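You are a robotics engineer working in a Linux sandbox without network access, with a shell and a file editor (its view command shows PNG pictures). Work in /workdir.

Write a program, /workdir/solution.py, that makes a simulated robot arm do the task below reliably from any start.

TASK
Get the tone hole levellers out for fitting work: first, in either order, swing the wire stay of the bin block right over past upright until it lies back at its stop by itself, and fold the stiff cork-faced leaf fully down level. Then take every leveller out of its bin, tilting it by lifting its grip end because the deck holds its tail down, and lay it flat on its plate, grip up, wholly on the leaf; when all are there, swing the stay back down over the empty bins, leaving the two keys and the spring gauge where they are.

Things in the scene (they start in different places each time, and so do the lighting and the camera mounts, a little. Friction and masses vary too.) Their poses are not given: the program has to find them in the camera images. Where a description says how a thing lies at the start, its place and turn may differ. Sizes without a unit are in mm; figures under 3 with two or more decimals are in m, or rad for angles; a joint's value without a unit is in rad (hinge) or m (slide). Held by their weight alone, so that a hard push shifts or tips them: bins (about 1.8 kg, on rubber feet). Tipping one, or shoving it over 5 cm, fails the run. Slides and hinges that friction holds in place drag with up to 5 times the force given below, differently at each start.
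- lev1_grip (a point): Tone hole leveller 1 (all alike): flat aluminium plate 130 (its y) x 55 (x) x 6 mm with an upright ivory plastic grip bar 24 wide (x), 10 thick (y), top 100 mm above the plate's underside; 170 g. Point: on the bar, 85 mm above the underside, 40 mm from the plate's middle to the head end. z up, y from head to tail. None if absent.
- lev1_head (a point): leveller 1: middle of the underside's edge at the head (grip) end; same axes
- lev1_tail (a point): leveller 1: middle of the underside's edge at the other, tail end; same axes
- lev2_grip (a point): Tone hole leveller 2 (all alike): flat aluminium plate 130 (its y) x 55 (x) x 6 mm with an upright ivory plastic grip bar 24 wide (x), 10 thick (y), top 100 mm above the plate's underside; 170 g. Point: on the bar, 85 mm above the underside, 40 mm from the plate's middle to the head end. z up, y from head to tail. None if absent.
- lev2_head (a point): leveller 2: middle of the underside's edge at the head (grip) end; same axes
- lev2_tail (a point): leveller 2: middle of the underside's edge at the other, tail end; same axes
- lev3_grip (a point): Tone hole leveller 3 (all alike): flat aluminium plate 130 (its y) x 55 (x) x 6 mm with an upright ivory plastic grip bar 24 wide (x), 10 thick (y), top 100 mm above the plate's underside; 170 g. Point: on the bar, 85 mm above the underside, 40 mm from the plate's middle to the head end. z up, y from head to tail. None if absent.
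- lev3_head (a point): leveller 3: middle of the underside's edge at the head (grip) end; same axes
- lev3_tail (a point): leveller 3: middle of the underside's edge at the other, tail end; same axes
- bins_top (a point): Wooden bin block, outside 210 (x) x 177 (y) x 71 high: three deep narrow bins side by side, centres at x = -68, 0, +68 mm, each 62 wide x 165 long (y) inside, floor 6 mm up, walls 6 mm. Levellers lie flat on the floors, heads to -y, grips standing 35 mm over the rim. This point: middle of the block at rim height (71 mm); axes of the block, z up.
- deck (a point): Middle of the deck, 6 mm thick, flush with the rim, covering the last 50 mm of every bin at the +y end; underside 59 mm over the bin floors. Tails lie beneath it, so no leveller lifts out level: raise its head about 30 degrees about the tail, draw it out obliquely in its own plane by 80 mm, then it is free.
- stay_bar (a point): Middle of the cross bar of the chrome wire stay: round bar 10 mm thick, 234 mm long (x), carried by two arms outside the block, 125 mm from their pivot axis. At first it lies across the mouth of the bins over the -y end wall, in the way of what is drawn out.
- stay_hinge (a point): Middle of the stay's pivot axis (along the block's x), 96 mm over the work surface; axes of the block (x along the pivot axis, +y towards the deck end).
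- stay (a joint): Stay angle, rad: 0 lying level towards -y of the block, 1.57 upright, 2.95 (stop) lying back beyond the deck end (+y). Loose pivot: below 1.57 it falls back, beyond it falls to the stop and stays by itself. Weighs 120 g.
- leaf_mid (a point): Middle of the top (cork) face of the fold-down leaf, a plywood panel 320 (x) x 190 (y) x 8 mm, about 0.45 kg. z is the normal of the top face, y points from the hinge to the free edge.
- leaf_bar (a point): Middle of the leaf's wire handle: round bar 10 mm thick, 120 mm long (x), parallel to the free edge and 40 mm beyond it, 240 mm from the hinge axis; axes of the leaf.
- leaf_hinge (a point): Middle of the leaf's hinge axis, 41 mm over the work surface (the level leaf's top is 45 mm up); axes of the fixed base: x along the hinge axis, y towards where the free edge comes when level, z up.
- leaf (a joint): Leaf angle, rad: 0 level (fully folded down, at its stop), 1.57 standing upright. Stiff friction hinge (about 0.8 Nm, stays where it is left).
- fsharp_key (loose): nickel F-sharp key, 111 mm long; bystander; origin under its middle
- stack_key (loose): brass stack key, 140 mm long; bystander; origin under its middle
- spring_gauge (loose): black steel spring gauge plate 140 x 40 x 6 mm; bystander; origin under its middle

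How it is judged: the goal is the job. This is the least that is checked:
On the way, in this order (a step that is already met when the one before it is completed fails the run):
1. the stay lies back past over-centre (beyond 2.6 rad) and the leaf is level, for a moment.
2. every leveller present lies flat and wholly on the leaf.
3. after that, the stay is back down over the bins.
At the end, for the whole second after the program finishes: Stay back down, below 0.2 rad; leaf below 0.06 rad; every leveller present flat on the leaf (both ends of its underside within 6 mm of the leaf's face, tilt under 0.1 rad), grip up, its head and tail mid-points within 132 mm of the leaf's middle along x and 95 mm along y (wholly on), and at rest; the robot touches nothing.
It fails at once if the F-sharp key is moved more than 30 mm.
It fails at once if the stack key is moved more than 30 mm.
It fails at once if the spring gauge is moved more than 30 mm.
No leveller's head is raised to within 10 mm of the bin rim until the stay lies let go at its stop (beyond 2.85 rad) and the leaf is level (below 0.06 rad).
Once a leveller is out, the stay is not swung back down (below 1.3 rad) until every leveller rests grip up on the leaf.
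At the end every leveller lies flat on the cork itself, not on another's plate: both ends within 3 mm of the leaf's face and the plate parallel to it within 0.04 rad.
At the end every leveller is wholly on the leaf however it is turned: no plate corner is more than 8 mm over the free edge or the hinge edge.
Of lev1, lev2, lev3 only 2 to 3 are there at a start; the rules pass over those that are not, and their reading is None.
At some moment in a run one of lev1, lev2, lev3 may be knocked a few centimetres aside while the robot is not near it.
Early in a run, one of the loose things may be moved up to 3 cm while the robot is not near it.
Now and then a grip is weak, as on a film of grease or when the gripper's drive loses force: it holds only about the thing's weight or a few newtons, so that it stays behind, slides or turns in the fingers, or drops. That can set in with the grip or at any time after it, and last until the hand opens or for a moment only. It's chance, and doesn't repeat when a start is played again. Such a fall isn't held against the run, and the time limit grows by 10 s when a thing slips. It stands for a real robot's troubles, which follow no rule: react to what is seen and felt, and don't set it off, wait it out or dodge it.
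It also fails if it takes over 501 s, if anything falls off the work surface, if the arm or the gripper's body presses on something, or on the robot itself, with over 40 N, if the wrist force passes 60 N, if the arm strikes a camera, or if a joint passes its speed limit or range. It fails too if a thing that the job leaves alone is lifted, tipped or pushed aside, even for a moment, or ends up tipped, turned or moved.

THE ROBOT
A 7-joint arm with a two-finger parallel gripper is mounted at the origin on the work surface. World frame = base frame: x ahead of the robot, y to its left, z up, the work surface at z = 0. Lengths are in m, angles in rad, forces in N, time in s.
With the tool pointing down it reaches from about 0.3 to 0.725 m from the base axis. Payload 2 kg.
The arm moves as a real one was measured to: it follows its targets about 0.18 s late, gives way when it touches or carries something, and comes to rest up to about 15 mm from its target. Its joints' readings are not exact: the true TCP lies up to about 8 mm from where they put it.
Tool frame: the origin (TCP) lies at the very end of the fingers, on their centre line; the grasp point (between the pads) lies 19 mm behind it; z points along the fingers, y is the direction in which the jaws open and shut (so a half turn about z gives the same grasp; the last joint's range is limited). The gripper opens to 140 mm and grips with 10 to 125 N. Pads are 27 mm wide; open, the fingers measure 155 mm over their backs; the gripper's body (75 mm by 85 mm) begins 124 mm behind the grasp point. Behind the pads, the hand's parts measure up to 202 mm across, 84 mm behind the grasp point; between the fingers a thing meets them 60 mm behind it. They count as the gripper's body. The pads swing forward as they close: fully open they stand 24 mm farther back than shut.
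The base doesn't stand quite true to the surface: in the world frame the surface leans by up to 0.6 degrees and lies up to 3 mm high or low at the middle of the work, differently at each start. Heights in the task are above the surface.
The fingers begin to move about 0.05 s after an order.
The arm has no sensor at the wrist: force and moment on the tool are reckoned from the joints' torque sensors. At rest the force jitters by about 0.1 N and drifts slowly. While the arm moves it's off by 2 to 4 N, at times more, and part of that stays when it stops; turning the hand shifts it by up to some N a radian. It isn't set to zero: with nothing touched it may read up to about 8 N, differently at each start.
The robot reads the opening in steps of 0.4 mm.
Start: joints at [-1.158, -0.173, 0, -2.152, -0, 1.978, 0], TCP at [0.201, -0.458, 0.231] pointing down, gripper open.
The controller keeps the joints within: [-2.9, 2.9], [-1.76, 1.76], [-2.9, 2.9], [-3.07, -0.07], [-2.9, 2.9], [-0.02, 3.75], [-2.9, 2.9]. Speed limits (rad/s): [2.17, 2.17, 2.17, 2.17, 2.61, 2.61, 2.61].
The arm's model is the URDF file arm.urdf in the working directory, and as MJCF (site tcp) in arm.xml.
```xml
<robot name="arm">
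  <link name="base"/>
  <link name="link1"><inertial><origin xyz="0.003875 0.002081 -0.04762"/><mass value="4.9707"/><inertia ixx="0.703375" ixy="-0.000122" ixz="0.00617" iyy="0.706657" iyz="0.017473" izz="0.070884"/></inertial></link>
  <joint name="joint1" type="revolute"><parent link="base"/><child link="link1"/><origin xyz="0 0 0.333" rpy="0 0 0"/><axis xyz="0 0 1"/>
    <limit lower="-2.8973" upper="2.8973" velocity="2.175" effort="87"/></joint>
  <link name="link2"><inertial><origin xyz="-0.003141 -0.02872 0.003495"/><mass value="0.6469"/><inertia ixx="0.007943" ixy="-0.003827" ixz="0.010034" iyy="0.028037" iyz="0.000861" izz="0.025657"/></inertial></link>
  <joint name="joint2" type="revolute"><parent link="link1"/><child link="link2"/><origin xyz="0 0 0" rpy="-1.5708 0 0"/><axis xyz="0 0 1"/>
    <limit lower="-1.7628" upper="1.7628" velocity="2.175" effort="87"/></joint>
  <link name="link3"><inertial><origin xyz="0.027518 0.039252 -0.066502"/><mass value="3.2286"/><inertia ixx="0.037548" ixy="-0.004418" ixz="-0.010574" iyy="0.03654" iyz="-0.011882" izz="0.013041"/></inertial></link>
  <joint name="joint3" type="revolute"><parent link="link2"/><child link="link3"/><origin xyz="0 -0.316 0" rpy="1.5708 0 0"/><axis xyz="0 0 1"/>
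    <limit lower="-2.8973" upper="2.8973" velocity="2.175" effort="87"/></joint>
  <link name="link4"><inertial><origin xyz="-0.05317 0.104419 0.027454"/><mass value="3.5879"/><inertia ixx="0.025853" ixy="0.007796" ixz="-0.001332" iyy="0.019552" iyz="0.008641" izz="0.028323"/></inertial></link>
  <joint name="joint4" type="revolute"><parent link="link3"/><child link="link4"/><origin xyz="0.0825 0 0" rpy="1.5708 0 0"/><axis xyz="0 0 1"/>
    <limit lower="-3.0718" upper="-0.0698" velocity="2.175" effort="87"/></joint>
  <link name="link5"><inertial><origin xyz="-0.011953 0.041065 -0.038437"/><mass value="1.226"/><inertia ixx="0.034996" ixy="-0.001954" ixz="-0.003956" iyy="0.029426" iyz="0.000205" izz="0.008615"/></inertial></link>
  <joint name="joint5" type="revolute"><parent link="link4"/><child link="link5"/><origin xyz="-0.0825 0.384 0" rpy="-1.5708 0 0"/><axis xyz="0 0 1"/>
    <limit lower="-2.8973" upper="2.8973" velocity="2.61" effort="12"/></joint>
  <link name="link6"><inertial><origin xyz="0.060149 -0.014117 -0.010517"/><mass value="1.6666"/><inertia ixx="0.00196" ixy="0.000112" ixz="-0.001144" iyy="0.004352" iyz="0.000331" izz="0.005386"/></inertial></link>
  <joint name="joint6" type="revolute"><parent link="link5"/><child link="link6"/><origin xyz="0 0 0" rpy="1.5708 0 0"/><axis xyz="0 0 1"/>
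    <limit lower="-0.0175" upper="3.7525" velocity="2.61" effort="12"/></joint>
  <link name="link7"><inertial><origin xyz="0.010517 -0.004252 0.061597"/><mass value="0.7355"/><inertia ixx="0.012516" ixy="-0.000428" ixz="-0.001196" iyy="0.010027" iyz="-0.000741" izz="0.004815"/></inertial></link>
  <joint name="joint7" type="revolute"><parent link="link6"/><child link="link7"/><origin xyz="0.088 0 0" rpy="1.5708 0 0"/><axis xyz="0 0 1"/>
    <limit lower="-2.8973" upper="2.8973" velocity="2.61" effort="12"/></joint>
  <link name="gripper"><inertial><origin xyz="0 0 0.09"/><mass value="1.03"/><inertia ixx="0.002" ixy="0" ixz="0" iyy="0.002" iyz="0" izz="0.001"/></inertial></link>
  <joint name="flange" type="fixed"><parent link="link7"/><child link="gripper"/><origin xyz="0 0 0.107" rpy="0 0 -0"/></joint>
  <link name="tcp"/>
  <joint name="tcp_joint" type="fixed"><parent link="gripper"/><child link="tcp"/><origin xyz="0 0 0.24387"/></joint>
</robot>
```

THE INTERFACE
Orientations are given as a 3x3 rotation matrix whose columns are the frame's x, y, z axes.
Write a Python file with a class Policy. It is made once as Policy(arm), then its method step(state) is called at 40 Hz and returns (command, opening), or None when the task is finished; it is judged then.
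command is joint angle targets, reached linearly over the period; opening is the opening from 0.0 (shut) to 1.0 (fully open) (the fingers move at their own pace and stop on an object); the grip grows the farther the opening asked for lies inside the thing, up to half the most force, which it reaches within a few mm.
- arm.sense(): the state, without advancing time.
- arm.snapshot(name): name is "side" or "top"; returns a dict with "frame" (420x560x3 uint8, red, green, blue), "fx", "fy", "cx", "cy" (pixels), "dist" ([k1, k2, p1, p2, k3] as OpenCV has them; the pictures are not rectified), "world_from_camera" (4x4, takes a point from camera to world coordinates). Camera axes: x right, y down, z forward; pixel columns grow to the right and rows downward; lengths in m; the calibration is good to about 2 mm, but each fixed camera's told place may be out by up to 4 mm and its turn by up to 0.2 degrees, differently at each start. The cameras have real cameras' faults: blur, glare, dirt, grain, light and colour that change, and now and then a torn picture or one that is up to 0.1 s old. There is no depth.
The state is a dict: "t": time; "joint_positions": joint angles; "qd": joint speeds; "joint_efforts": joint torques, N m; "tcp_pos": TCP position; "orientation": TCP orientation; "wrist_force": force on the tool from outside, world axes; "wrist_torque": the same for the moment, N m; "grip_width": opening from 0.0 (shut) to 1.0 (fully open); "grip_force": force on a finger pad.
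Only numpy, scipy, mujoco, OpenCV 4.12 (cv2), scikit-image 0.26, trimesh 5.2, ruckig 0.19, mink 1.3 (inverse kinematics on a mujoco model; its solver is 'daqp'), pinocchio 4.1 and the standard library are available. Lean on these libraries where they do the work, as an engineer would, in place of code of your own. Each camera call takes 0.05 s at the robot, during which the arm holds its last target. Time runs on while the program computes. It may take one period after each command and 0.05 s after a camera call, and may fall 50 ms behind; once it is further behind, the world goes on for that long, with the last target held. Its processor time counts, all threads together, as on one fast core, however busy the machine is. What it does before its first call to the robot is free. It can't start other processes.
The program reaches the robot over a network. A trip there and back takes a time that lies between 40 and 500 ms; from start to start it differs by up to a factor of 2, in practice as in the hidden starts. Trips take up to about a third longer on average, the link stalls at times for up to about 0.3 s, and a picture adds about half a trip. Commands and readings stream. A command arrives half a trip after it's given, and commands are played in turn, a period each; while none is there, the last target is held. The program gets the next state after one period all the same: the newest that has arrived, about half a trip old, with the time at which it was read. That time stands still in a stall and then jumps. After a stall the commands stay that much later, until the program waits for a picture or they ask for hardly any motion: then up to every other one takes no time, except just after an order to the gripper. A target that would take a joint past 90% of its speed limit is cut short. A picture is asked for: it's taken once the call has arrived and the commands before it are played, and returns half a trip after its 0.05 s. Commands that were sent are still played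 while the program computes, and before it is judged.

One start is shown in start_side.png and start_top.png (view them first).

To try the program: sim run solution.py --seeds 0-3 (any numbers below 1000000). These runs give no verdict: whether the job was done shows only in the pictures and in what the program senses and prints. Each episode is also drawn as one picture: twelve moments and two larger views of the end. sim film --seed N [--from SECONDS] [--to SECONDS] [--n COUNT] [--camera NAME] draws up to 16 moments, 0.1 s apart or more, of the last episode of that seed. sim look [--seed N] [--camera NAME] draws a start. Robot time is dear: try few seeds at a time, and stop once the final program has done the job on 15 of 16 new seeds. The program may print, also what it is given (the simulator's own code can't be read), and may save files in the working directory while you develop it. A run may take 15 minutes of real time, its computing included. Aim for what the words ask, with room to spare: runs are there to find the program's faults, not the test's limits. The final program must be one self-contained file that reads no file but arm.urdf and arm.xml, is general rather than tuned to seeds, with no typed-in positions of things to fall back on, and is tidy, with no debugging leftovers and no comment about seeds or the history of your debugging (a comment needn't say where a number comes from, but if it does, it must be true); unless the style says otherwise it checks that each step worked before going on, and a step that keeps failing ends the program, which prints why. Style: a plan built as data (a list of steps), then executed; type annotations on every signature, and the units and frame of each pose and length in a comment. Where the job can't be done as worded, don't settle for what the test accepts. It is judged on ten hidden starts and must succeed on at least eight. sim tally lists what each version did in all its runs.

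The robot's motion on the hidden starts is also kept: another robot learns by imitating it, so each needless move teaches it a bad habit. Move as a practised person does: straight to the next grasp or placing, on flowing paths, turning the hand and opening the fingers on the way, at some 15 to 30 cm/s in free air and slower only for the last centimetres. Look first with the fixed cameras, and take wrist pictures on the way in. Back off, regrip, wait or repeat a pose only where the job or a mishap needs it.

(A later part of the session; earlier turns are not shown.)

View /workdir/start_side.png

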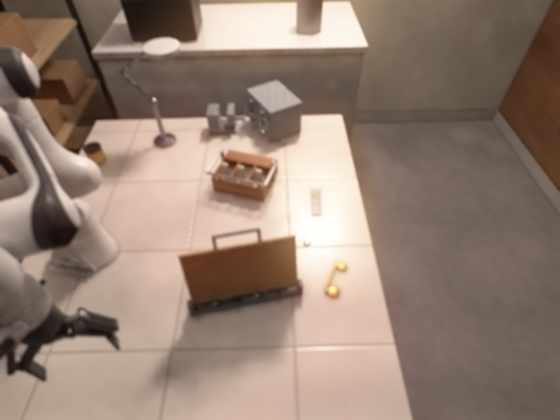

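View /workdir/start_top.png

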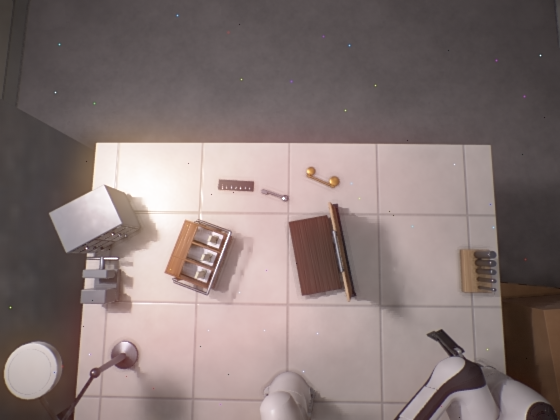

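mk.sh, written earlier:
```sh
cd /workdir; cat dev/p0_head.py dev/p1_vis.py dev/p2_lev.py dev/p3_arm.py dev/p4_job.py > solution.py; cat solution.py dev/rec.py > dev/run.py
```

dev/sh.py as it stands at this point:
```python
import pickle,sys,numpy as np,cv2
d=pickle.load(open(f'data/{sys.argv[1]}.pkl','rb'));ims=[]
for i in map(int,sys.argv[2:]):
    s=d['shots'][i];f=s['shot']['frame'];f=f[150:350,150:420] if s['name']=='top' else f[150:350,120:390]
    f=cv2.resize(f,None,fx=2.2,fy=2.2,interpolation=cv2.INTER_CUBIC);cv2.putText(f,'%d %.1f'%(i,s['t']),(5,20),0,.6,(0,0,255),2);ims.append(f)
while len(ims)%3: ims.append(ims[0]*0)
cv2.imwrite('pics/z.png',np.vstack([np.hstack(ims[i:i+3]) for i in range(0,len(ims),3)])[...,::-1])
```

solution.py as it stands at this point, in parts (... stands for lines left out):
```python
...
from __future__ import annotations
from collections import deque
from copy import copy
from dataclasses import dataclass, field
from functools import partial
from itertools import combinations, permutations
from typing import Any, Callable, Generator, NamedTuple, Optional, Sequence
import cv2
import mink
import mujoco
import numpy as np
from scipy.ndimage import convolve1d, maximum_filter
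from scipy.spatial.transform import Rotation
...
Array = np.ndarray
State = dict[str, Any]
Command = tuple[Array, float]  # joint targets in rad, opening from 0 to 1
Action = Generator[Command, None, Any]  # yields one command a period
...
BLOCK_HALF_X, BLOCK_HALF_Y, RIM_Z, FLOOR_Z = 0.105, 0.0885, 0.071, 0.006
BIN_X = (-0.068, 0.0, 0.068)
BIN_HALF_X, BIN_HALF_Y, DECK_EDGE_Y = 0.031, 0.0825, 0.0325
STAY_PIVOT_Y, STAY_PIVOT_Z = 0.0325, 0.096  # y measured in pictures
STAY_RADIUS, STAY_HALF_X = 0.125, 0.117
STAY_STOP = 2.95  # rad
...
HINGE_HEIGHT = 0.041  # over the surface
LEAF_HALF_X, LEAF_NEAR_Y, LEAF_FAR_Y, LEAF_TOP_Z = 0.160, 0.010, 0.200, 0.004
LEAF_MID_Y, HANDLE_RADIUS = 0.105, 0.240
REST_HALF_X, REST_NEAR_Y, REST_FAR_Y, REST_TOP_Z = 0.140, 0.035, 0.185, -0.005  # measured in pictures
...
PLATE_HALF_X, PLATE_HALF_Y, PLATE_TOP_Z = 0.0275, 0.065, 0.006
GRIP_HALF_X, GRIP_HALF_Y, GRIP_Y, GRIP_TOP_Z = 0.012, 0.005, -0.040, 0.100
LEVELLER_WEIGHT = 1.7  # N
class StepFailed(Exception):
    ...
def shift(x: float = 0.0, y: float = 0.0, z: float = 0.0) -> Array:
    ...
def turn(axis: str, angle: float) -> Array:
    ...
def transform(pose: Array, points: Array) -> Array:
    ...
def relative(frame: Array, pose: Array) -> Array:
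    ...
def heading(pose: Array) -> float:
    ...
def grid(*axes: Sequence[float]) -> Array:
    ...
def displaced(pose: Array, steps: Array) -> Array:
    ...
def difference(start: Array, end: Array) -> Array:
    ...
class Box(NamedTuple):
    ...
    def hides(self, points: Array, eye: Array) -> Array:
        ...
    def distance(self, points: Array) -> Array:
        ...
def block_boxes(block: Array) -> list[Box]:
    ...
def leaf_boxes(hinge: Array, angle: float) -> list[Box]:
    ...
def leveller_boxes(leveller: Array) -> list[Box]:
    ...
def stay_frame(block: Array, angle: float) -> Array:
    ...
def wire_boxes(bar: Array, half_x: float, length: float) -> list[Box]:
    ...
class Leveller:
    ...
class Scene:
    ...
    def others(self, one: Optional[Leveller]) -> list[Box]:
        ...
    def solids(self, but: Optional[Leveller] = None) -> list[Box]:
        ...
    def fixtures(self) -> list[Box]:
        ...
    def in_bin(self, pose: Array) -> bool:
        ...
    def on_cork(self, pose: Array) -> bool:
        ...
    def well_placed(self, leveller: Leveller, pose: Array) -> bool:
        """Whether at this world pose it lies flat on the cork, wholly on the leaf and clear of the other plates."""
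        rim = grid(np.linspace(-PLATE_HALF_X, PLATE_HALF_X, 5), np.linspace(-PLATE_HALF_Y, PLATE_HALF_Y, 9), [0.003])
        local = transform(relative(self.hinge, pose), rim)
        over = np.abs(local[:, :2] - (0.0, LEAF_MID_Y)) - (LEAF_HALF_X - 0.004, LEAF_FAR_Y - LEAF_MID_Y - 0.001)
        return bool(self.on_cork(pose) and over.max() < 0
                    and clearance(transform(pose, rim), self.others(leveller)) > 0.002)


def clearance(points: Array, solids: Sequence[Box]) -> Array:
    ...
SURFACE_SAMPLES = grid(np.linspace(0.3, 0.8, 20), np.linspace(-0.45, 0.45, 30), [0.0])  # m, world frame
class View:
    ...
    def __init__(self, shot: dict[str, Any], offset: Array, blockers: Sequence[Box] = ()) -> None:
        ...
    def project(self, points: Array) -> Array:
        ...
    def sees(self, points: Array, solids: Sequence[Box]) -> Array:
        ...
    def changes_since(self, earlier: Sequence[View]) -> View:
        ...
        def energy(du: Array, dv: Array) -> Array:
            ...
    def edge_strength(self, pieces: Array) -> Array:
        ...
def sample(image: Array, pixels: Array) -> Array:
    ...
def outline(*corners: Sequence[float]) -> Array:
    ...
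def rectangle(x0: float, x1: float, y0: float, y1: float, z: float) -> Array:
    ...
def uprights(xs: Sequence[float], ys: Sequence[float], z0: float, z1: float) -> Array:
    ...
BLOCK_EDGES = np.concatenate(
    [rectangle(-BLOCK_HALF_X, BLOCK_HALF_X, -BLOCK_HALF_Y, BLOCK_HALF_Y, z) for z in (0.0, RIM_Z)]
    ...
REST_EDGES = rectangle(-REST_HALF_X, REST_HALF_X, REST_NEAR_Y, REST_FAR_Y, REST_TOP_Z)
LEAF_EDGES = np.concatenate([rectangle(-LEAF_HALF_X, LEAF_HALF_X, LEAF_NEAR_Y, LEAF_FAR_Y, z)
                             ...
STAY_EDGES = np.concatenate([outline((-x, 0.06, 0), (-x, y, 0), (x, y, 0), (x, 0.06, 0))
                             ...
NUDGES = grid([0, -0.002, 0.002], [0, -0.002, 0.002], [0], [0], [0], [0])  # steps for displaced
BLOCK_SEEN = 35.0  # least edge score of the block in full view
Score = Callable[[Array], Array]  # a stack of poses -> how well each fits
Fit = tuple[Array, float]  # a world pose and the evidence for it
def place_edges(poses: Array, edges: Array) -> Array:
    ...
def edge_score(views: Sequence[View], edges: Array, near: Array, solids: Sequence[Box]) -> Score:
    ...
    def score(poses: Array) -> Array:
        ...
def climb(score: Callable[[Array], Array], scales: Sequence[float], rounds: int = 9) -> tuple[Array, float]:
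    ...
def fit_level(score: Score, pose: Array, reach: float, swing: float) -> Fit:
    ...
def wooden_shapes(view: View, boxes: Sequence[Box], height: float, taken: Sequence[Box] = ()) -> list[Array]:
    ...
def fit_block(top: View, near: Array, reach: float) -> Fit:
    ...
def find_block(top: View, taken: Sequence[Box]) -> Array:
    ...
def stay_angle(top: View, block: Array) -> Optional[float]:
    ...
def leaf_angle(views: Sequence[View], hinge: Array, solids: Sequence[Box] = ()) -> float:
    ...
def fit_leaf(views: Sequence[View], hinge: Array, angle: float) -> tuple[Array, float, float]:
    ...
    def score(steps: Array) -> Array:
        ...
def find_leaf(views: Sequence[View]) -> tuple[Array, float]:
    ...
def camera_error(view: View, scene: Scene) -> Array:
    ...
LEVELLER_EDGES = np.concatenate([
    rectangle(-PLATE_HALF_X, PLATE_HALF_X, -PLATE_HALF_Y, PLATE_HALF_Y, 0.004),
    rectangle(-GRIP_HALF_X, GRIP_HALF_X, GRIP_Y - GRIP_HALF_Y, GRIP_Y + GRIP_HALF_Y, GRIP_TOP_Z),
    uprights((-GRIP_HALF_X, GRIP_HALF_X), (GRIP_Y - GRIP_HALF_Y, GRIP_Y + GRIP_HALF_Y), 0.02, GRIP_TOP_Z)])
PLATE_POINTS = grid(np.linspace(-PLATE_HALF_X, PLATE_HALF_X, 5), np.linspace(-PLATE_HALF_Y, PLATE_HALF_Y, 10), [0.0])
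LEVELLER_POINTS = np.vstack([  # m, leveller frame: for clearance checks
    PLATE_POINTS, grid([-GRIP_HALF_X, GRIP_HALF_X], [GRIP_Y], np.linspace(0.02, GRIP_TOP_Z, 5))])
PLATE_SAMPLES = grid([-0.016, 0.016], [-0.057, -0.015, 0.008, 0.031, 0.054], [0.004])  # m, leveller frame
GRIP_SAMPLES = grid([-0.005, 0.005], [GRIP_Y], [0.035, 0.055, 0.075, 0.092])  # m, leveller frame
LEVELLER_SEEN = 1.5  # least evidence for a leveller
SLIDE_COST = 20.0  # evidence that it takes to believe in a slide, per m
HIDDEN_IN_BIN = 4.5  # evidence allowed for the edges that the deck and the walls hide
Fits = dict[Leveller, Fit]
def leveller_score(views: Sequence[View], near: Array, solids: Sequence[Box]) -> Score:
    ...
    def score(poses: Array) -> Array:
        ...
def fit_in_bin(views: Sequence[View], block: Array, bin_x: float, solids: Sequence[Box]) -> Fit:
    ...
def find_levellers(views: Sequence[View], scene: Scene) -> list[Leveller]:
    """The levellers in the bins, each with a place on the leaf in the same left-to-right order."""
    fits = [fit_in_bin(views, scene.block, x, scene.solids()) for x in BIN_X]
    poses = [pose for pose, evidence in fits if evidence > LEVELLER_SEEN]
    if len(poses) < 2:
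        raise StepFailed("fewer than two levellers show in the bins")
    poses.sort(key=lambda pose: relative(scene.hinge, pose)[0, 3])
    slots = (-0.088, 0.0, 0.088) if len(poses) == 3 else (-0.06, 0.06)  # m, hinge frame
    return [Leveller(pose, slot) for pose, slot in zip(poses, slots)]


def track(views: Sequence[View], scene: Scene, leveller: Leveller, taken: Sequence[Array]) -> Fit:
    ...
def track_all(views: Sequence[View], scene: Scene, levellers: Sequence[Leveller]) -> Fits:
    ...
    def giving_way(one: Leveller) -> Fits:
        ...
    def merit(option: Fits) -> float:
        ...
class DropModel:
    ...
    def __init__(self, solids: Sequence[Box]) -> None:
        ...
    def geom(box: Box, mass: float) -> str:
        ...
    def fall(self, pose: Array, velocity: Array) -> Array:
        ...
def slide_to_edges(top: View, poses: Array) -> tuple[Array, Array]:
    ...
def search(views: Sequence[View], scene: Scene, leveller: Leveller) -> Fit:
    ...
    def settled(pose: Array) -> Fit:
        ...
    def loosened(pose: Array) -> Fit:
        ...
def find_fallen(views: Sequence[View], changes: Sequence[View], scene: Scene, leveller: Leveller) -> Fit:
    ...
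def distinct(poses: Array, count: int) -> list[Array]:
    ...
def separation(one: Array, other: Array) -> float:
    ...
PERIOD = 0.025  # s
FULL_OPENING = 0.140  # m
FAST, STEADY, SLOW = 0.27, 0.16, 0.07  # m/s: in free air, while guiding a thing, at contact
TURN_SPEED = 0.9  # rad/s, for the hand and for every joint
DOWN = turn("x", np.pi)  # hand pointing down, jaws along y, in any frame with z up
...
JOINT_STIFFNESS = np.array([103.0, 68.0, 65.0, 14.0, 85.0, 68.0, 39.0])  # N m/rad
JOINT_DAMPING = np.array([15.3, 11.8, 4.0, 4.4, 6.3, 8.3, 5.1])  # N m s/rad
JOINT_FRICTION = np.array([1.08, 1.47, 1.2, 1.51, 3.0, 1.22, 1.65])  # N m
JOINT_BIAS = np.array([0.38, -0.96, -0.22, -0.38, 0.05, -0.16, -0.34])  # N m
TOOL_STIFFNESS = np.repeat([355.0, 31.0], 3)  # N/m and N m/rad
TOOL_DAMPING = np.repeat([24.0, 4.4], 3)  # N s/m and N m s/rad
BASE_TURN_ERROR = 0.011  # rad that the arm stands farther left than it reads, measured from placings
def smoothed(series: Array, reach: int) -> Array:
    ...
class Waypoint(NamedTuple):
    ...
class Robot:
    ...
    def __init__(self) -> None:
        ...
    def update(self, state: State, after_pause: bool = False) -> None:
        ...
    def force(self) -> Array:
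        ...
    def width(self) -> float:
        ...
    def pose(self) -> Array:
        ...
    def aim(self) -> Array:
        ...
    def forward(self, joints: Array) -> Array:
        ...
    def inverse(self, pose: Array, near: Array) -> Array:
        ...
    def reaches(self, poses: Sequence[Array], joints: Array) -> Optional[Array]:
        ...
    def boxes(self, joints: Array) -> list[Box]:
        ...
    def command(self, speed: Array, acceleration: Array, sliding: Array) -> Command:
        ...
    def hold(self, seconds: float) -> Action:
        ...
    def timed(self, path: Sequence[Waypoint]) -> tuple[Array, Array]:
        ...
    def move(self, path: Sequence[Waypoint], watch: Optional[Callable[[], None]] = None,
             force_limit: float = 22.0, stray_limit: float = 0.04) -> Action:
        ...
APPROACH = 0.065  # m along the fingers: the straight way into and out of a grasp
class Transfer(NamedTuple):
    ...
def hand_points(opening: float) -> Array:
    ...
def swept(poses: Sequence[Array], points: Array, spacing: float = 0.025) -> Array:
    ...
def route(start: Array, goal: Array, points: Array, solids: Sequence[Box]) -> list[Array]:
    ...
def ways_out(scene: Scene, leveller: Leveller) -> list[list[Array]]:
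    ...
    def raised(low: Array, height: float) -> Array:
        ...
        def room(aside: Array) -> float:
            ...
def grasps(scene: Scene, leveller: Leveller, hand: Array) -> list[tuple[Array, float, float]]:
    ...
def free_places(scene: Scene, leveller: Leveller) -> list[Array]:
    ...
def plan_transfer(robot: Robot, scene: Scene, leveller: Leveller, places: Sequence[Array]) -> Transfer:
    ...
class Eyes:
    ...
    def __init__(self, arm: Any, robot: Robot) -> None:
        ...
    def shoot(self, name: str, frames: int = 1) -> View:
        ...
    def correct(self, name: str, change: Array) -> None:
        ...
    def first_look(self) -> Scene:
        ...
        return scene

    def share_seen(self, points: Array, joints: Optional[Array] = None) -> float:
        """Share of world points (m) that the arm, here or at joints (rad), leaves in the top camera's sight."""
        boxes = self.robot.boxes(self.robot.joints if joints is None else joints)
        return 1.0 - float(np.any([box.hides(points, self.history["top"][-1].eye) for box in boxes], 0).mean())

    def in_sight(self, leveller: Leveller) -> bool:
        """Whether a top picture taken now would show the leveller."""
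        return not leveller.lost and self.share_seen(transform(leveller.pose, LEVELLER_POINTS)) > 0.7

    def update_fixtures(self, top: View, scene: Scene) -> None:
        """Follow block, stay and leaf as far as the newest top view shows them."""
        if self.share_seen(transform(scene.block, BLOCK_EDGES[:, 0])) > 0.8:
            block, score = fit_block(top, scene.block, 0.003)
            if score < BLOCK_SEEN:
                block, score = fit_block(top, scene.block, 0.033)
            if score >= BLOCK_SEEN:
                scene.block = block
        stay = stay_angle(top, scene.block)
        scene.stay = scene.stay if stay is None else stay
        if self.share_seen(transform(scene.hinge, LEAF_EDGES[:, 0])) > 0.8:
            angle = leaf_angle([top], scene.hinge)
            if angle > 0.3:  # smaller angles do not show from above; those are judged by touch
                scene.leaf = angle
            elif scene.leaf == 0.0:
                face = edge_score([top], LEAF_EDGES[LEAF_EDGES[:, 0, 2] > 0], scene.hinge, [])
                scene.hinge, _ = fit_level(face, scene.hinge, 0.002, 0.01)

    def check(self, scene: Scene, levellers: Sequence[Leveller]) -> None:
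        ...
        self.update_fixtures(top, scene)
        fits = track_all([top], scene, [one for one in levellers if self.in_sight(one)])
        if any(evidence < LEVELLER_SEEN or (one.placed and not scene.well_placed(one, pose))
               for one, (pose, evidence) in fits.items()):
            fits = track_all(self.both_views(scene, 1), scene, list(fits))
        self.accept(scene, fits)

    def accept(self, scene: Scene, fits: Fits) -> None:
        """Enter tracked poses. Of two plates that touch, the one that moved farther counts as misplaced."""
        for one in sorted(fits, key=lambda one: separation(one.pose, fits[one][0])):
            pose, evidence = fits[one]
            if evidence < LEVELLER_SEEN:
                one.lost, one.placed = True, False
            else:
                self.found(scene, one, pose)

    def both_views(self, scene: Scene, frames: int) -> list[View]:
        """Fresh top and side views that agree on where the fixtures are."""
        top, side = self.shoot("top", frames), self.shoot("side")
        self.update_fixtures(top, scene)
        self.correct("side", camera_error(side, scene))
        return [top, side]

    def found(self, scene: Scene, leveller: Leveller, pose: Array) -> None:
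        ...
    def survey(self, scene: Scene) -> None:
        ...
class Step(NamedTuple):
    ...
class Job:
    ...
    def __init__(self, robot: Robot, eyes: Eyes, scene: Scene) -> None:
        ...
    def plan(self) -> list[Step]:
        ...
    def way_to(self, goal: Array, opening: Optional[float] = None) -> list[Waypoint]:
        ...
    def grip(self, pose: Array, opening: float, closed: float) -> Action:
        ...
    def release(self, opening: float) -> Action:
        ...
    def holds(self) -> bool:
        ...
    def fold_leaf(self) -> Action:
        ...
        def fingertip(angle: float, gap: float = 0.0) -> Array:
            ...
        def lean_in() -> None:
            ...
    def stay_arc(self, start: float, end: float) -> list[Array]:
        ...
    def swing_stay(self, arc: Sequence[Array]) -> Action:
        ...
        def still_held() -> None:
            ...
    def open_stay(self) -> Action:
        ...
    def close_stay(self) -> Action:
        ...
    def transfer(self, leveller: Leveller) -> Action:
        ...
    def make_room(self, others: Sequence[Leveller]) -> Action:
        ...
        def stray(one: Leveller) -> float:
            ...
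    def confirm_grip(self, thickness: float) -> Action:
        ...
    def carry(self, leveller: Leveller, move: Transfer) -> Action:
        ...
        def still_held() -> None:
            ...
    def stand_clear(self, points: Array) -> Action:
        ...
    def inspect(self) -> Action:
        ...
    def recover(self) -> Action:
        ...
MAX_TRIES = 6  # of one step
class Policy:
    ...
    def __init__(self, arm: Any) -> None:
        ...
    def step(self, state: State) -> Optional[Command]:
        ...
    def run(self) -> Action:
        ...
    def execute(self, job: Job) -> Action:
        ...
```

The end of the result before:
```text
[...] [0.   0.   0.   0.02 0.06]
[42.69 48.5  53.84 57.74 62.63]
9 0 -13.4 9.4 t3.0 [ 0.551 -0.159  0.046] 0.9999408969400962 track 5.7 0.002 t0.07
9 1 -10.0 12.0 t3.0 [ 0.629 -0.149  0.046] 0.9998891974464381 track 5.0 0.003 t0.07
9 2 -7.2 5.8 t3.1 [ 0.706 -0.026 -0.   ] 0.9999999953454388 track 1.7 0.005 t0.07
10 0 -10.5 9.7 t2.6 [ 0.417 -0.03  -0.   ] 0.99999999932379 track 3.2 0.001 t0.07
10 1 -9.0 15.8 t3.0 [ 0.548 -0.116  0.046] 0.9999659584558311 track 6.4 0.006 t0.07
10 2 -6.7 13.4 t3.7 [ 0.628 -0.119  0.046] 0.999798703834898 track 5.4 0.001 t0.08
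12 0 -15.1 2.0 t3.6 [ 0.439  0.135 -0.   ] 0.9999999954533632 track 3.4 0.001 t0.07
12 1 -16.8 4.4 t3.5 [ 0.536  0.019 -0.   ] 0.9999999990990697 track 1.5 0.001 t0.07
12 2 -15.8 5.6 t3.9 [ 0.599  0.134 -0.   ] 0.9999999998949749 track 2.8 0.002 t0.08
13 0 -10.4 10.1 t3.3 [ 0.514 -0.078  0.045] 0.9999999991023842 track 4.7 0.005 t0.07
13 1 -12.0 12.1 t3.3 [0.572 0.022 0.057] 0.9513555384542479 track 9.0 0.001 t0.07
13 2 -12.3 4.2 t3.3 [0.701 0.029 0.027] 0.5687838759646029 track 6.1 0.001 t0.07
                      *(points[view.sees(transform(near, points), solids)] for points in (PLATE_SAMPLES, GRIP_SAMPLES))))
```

```bash
cd /workdir; python3 - <<'E'
p='dev/p4_job.py';s=open(p).read()
a=s.index("    def update_fixtures");b=s.index("    def accept")
s=s[:a]+'''    def follow_fixtures(self, top: View, scene: Scene) -> bool:
        """Refit block and leaf where a fresh top view shows them; tells whether all else looks as believed."""
        as_believed = stay_angle(top, scene.block) in (None, scene.stay)
        if self.share_seen(transform(scene.block, BLOCK_EDGES[:, 0])) > 0.9:
            block, score = fit_block(top, scene.block, 0.003)
            if score < BLOCK_SEEN:
                block, score = fit_block(top, scene.block, 0.033)
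            if score >= BLOCK_SEEN:
                scene.block = block
            if scene.untouched():
                as_believed &= len(find_levellers([top], scene)) == len(scene.levellers)
        if scene.leaf == 0.0 and self.share_seen(transform(scene.hinge, LEAF_EDGES[:, 0])) > 0.8:
            if leaf_angle([top], scene.hinge) > 0.3:  # rad; smaller angles do not show from above
                return False
            face = edge_score([top], LEAF_EDGES[LEAF_EDGES[:, 0, 2] > 0], scene.hinge, [])
            scene.hinge, _ = fit_level(face, scene.hinge, 0.002, 0.01)
        return as_believed

    def check(self, scene: Scene, levellers: Sequence[Leveller]) -> None:
        """One top picture to follow the fixtures and these levellers; bad news gets a second look."""
        top = self.shoot("top")
        as_believed = self.follow_fixtures(top, scene)
        fits = track_all([top], scene, [one for one in levellers if self.in_sight(one)])
        if not as_believed or any(evidence < LEVELLER_SEEN or (one.placed and not scene.well_placed(one, pose))
                                  for one, (pose, evidence) in fits.items()):
            views = self.both_views(scene, 1)
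            if scene.untouched() and len(recount := find_levellers(views, scene)) >= 2:
                scene.levellers = recount
                return
            fits = track_all(views, scene, list(fits))
        self.accept(scene, fits)

'''+s[b:]
s=s.replace('''that agree on where the fixtures are."""''','''that agree with each other; stay and leaf are read off them."""').replace('''        self.update_fixtures(top, scene)
        self.correct("side", camera_error(side, scene))
''','''        self.follow_fixtures(top, scene)
        stay, leaf = stay_angle(top, scene.block), leaf_angle([top, side], scene.hinge)
        scene.stay = scene.stay if stay is None else stay
        scene.leaf = leaf if leaf > 0.15 else scene.leaf  # smaller angles are judged by touch
        self.correct("side", camera_error(side, scene))
''').replace('''        scene.levellers = find_levellers(views, scene)
''','''        scene.levellers = find_levellers(views, scene)
        if len(scene.levellers) < 2:
            raise StepFailed("fewer than two levellers show in the bins")
''')
s=s.replace('''        plan = job.plan()
        tries = {step.name: 0 for step in plan}
''','''        tries: Counter[str] = Counter()
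''').replace("for step in plan if","for step in job.plan() if")
open(p,'w').write(s)
p='dev/p2_lev.py';s=open(p).read()
s=s.replace('''    if len(poses) < 2:
        raise StepFailed("fewer than two levellers show in the bins")
''','').replace("x, scene.solids()) for x in BIN_X","x, scene.fixtures()) for x in BIN_X").replace('''        shown.append((view, LEVELLER_EDGES[free],
                      *(points[view.sees(transform(near, points), solids)] for points in (PLATE_SAMPLES, GRIP_SAMPLES))))''','''        samples = [points[view.sees(transform(near, points), solids)] for points in (PLATE_SAMPLES, GRIP_SAMPLES)]
        shown.append((view, LEVELLER_EDGES[free], *samples))''')
open(p,'w').write(s)
p='dev/p1_vis.py';s=open(p).read()
s=s.replace("hinge: Array, solids: Sequence[Box] = ()) -> float","hinge: Array) -> float").replace("pieces.mean(-2), solids)","pieces.mean(-2), [])").replace("BLOCK_EDGES = np.conc","# Edge models: m, each in the frame of its thing (the rest in the hinge frame).\nBLOCK_EDGES = np.conc")
open(p,'w').write(s)
p='dev/p0_head.py';s=open(p).read()
s=s.replace("import deque","import Counter, deque").replace('''    def in_bin(''','''    def untouched(self) -> bool:
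        """Whether no leveller has been lifted yet."""
        return not any(one.gripped_at for one in self.levellers)

    def in_bin(''').replace('''
Units are m,''','''
Edge models of block, leaf and levellers are fitted to the two fixed cameras. Job.plan lists
the steps, each with a test of whether it is done, and Policy.execute runs the first one that
is not, so a knocked or dropped leveller simply makes its step due again. Later pictures are
taken while the fingers open or close, when the arm stands still anyway.

Units are m,''')
open(p,'w').write(s)
E
sh dev/mk.sh; cat > dev/ends.py <<'E'
import sys,re,cv2,numpy as np
ims=[]
for s,f in re.findall(r'seed (\d+) drawn, picture: (\S+)',open(sys.argv[1]).read()):
    im=cv2.imread(f);a=np.hstack([im[820:1040,150:450],im[810:1080,740:1040][:: 1][:270][25:245]]);a=cv2.resize(a,None,fx=1.5,fy=1.5,interpolation=cv2.INTER_CUBIC);cv2.putText(a,s,(5,25),0,.8,(0,0,255),2);ims.append(a)
if len(ims)%2: ims.append(ims[0]*0)
cv2.imwrite('pics/z.png',np.vstack([np.hstack(ims[i:i+2]) for i in range(0,len(ims),2)]))
E
sim run solution.py --seeds 100-107 > dev/f1; grep -v drawn dev/f1; python3 dev/ends.py dev/f1
```

View /workdir/pics/z.png

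```text
seed 100: ran (44.28 s, 3.24 s of it while the program computed)
  peaks (forces smoothed over 0.04 s; joint_speed as a share of its limit): {'wrist_N': 11.08, 'joint_speed': 0.41}
  printed:
    done: the levellers are on the leaf and the stay is down
seed 101: ran (43.43 s, 3.02 s of it while the program computed)
  peaks (forces smoothed over 0.04 s; joint_speed as a share of its limit): {'wrist_N': 14.33, 'joint_speed': 0.4}
  printed:
    done: the levellers are on the leaf and the stay is down
seed 102: ran (42.13 s, 3.13 s of it while the program computed)
  peaks (forces smoothed over 0.04 s; joint_speed as a share of its limit): {'wrist_N': 10.59, 'joint_speed': 0.37}
  printed:
    done: the levellers are on the leaf and the stay is down
seed 103: ran (46.5 s, 3.17 s of it while the program computed)
  peaks (forces smoothed over 0.04 s; joint_speed as a share of its limit): {'wrist_N': 9.97, 'joint_speed': 0.38}
  printed:
    the grip is slack: gripping again
    done: the levellers are on the leaf and the stay is down
seed 104: ran (40.82 s, 3.01 s of it while the program computed)
  peaks (forces smoothed over 0.04 s; joint_speed as a share of its limit): {'wrist_N': 15.33, 'joint_speed': 0.39}
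  printed:
    done: the levellers are on the leaf and the stay is down
seed 105: ran (42.07 s, 2.77 s of it while the program computed)
  peaks (forces smoothed over 0.04 s; joint_speed as a share of its limit): {'wrist_N': 13.1, 'joint_speed': 0.4}
  printed:
    done: the levellers are on the leaf and the stay is down
seed 106: ran (41.07 s, 3.02 s of it while the program computed)
  peaks (forces smoothed over 0.04 s; joint_speed as a share of its limit): {'wrist_N': 10.68, 'joint_speed': 0.38}
  printed:
    done: the levellers are on the leaf and the stay is down
seed 107: ran (51.95 s, 3.66 s of it while the program computed)
  peaks (forces smoothed over 0.04 s; joint_speed as a share of its limit): {'wrist_N': 13.7, 'joint_speed': 0.37}
  printed:
    done: the levellers are on the leaf and the stay is down
8 run
  File "<stdin>", line 75
    Units are m,''')
                ^
SyntaxError: unterminated triple-quoted string literal (detected at line 76)
```

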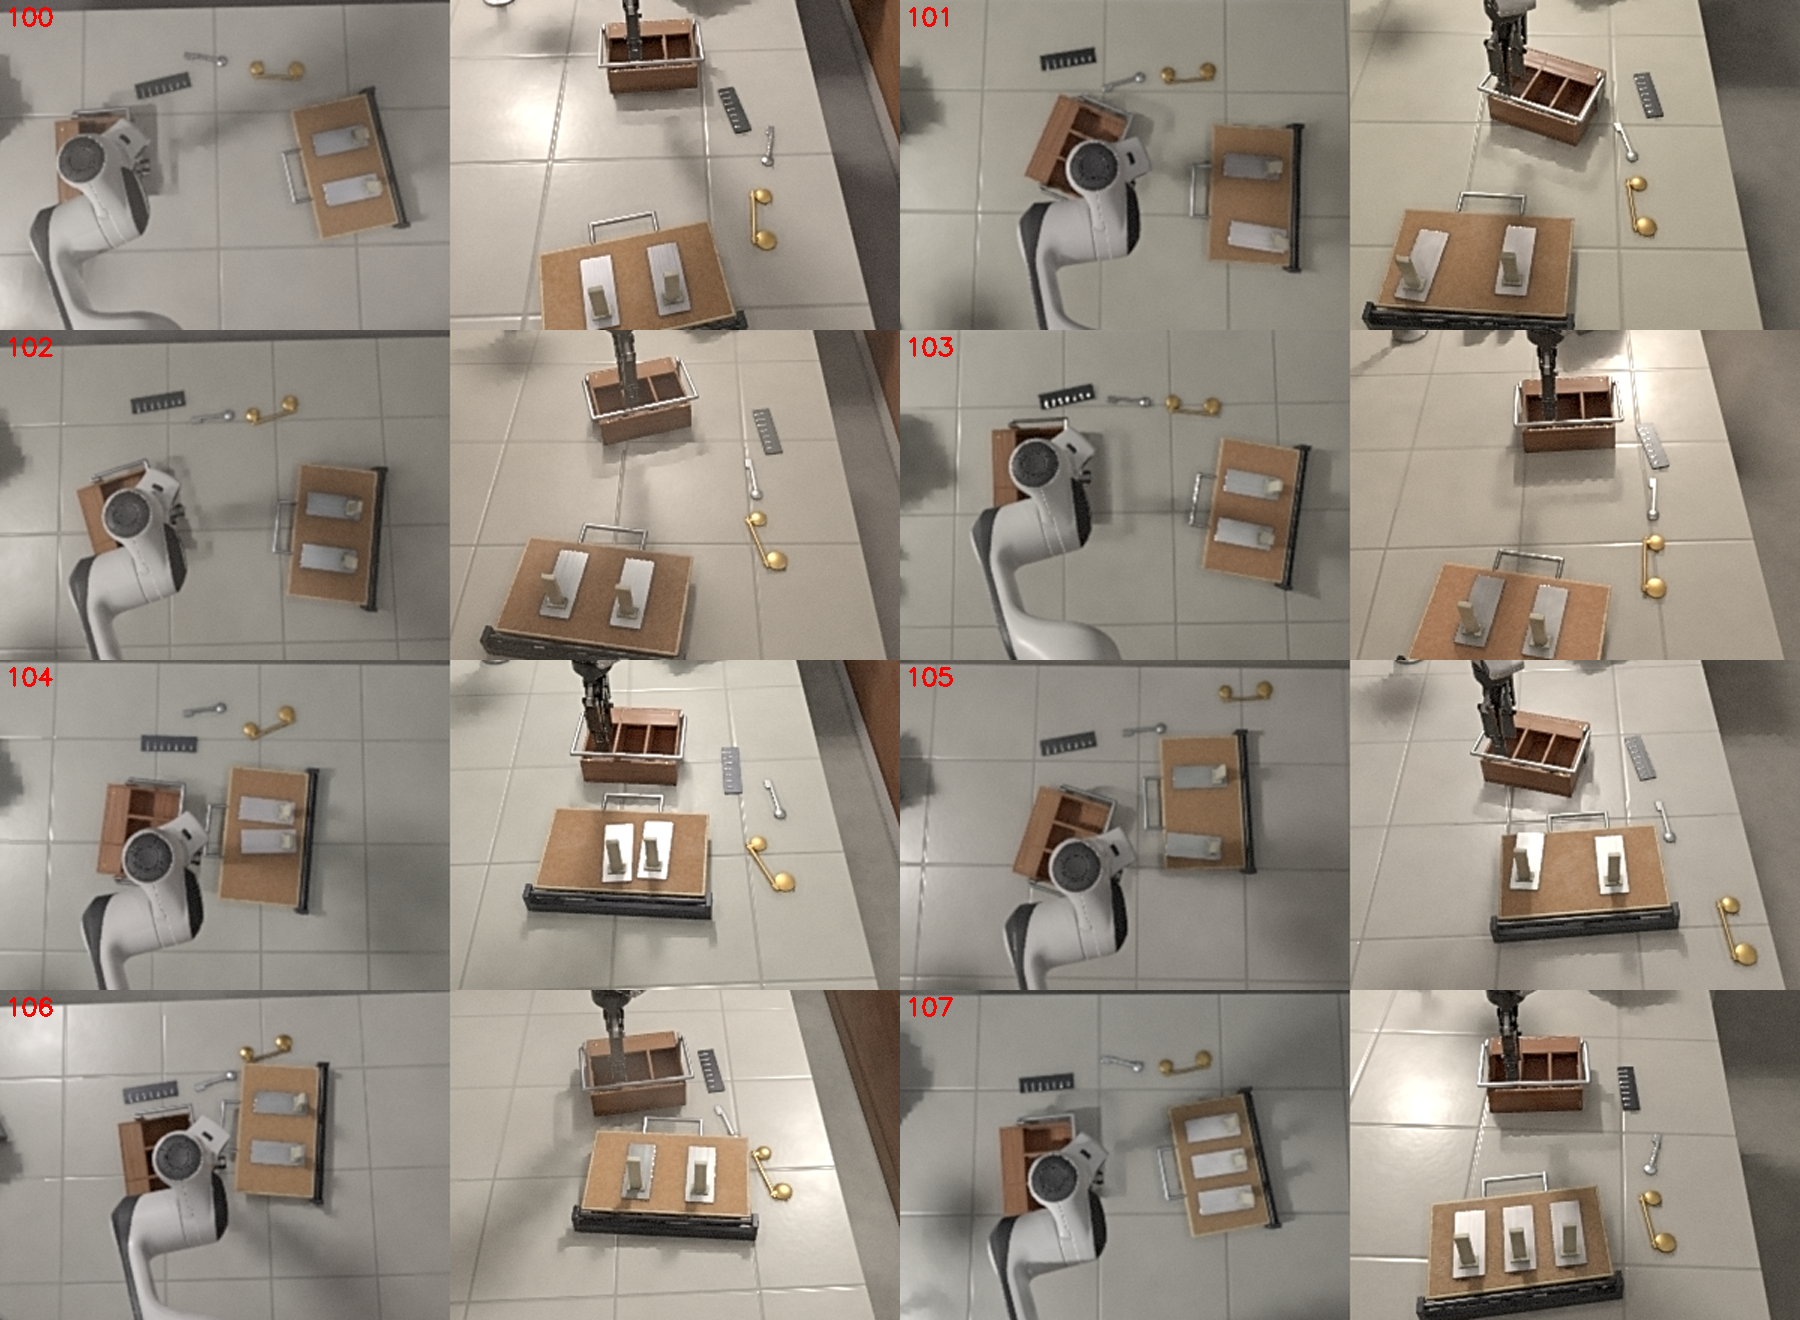

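```bash
cd /workdir; cat > dev/patch.py <<'E'
p='dev/p4_job.py';s=open(p).read()
def rep(a,b):
    global s
    assert a in s,a
    s=s.replace(a,b)
a=s.index("    def update_fixtures");b=s.index("    def accept")
s=s[:a]+'''    def follow_fixtures(self, top: View, scene: Scene) -> bool:
        """Refit block and leaf where a fresh top view shows them; tells whether all else looks as believed."""
        as_believed = stay_angle(top, scene.block) in (None, scene.stay)
        if self.block_in_sight(scene):
            block, score = fit_block(top, scene.block, 0.003)
            if score < BLOCK_SEEN:
                block, score = fit_block(top, scene.block, 0.033)
            if score >= BLOCK_SEEN:
                scene.block = block
            if scene.untouched():
                as_believed &= len(find_levellers([top], scene)) == len(scene.levellers)
        if scene.leaf == 0.0 and self.share_seen(transform(scene.hinge, LEAF_EDGES[:, 0])) > 0.8:
            if leaf_angle([top], scene.hinge) > 0.3:  # rad; smaller angles do not show from above
                return False
            face = edge_score([top], LEAF_EDGES[LEAF_EDGES[:, 0, 2] > 0], scene.hinge, [])
            scene.hinge, _ = fit_level(face, scene.hinge, 0.002, 0.01)
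        return as_believed

    def check(self, scene: Scene, levellers: Sequence[Leveller]) -> None:
        """One top picture to follow the fixtures and these levellers; bad news gets a second look."""
        top = self.shoot("top")
        as_believed = self.follow_fixtures(top, scene)
        fits = track_all([top], scene, [one for one in levellers if self.in_sight(one)])
        if not as_believed or any(evidence < LEVELLER_SEEN or (one.placed and not scene.well_placed(one, pose))
                                  for one, (pose, evidence) in fits.items()):
            views = self.both_views(scene, 1)
            if scene.untouched() and self.block_in_sight(scene) and len(recount := find_levellers(views, scene)) > 1:
                scene.levellers = recount
                return
            fits = track_all(views, scene, list(fits))
        self.accept(scene, fits)

'''+s[b:]
rep("    def in_sight(",'''    def block_in_sight(self, scene: Scene) -> bool:
        """Whether a top picture taken now would show the block and into its bins."""
        return self.share_seen(transform(scene.block, BLOCK_EDGES[:, 0])) > 0.9

    def in_sight(''')
rep("that agree on where the fixtures are.","that agree with each other; stay and leaf are read off them.")
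rep('''        self.update_fixtures(top, scene)
''','''        self.follow_fixtures(top, scene)
        stay, leaf = stay_angle(top, scene.block), leaf_angle([top, side], scene.hinge)
        scene.stay = scene.stay if stay is None else stay
        scene.leaf = leaf if leaf > 0.15 else scene.leaf  # smaller angles are judged by touch
''')
rep('''        scene.levellers = find_levellers(views, scene)
''','''        scene.levellers = find_levellers(views, scene)
        if len(scene.levellers) < 2:
            raise StepFailed("fewer than two levellers show in the bins")
''')
rep('''        plan = job.plan()
        tries = {step.name: 0 for step in plan}
''','''        tries: Counter[str] = Counter()
''');rep("for step in plan if","for step in job.plan() if")
open(p,'w').write(s)
p='dev/p2_lev.py';s=open(p).read()
rep('''    if len(poses) < 2:
        raise StepFailed("fewer than two levellers show in the bins")
''','');rep("x, scene.solids()) for x in BIN_X","x, scene.fixtures()) for x in BIN_X");rep('''        shown.append((view, LEVELLER_EDGES[free],
                      *(points[view.sees(transform(near, points), solids)] for points in (PLATE_SAMPLES, GRIP_SAMPLES))))''','''        samples = [points[view.sees(transform(near, points), solids)] for points in (PLATE_SAMPLES, GRIP_SAMPLES)]
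        shown.append((view, LEVELLER_EDGES[free], *samples))''')
open(p,'w').write(s)
p='dev/p1_vis.py';s=open(p).read()
rep("hinge: Array, solids: Sequence[Box] = ()) -> float","hinge: Array) -> float");rep("pieces.mean(-2), solids)","pieces.mean(-2), [])");rep("BLOCK_EDGES = np.conc","# Edge models: m, each in the frame of its thing (the leaf's rest in the hinge frame).\nBLOCK_EDGES = np.conc")
open(p,'w').write(s)
p='dev/p0_head.py';s=open(p).read()
rep("import deque","import Counter, deque");rep("    def in_bin(",'''    def untouched(self) -> bool:
        """Whether no leveller has been lifted yet."""
        return not any(one.gripped_at for one in self.levellers)

    def in_bin(''');rep("\nUnits are m,",'''
Edge models of block, leaf and levellers are fitted to the two fixed cameras. Job.plan lists
the steps, each with a test of whether it is done, and Policy.execute runs the first one that
is not, so a knocked or dropped leveller simply makes its step due again. Routine pictures are
taken while the fingers open or close, when the arm stands still anyway.

Units are m,''')
rep("(LEAF_HALF_X - 0.004, LEAF_FAR_Y - LEAF_MID_Y - 0.001)","(LEAF_HALF_X, LEAF_FAR_Y - LEAF_MID_Y)");rep("over.max() < 0\n","over.max() < -0.005\n")
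open(p,'w').write(s)
E
python3 dev/patch.py && sh dev/mk.sh && python3 -c "import solution" && sim run solution.py --seeds 200-207 > dev/f1; grep -v drawn dev/f1; python3 dev/ends.py dev/f1
```

View /workdir/pics/z.png

```text
seed 200: ran (54.83 s, 3.46 s of it while the program computed)
  peaks (forces smoothed over 0.04 s; joint_speed as a share of its limit): {'wrist_N': 13.9, 'joint_speed': 0.42}
  printed:
    the grip is slack: gripping again
    done: the levellers are on the leaf and the stay is down
seed 201: ran (55.38 s, 3.73 s of it while the program computed)
  peaks (forces smoothed over 0.04 s; joint_speed as a share of its limit): {'wrist_N': 11.27, 'joint_speed': 0.38}
  printed:
    done: the levellers are on the leaf and the stay is down
seed 202: ran (54.79 s, 3.61 s of it while the program computed)
  peaks (forces smoothed over 0.04 s; joint_speed as a share of its limit): {'wrist_N': 11.54, 'joint_speed': 0.37}
  printed:
    done: the levellers are on the leaf and the stay is down
seed 203: ran (43.33 s, 3.14 s of it while the program computed)
  peaks (forces smoothed over 0.04 s; joint_speed as a share of its limit): {'wrist_N': 17.25, 'joint_speed': 0.41}
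  printed:
    done: the levellers are on the leaf and the stay is down
seed 204: ran (48.04 s, 3.28 s of it while the program computed)
  peaks (forces smoothed over 0.04 s; joint_speed as a share of its limit): {'wrist_N': 14.59, 'joint_speed': 0.38}
  printed:
    done: the levellers are on the leaf and the stay is down
seed 205: ran (50.0 s, 3.23 s of it while the program computed)
  peaks (forces smoothed over 0.04 s; joint_speed as a share of its limit): {'wrist_N': 11.23, 'joint_speed': 0.41}
  printed:
    done: the levellers are on the leaf and the stay is down
seed 206: ran (47.78 s, 3.33 s of it while the program computed)
  peaks (forces smoothed over 0.04 s; joint_speed as a share of its limit): {'wrist_N': 10.96, 'joint_speed': 0.4}
  printed:
    done: the levellers are on the leaf and the stay is down
seed 207: ran (61.8 s, 4.88 s of it while the program computed)
  peaks (forces smoothed over 0.04 s; joint_speed as a share of its limit): {'wrist_N': 20.63, 'joint_speed': 0.41}
  printed:
    done: the levellers are on the leaf and the stay is down
8 run
```

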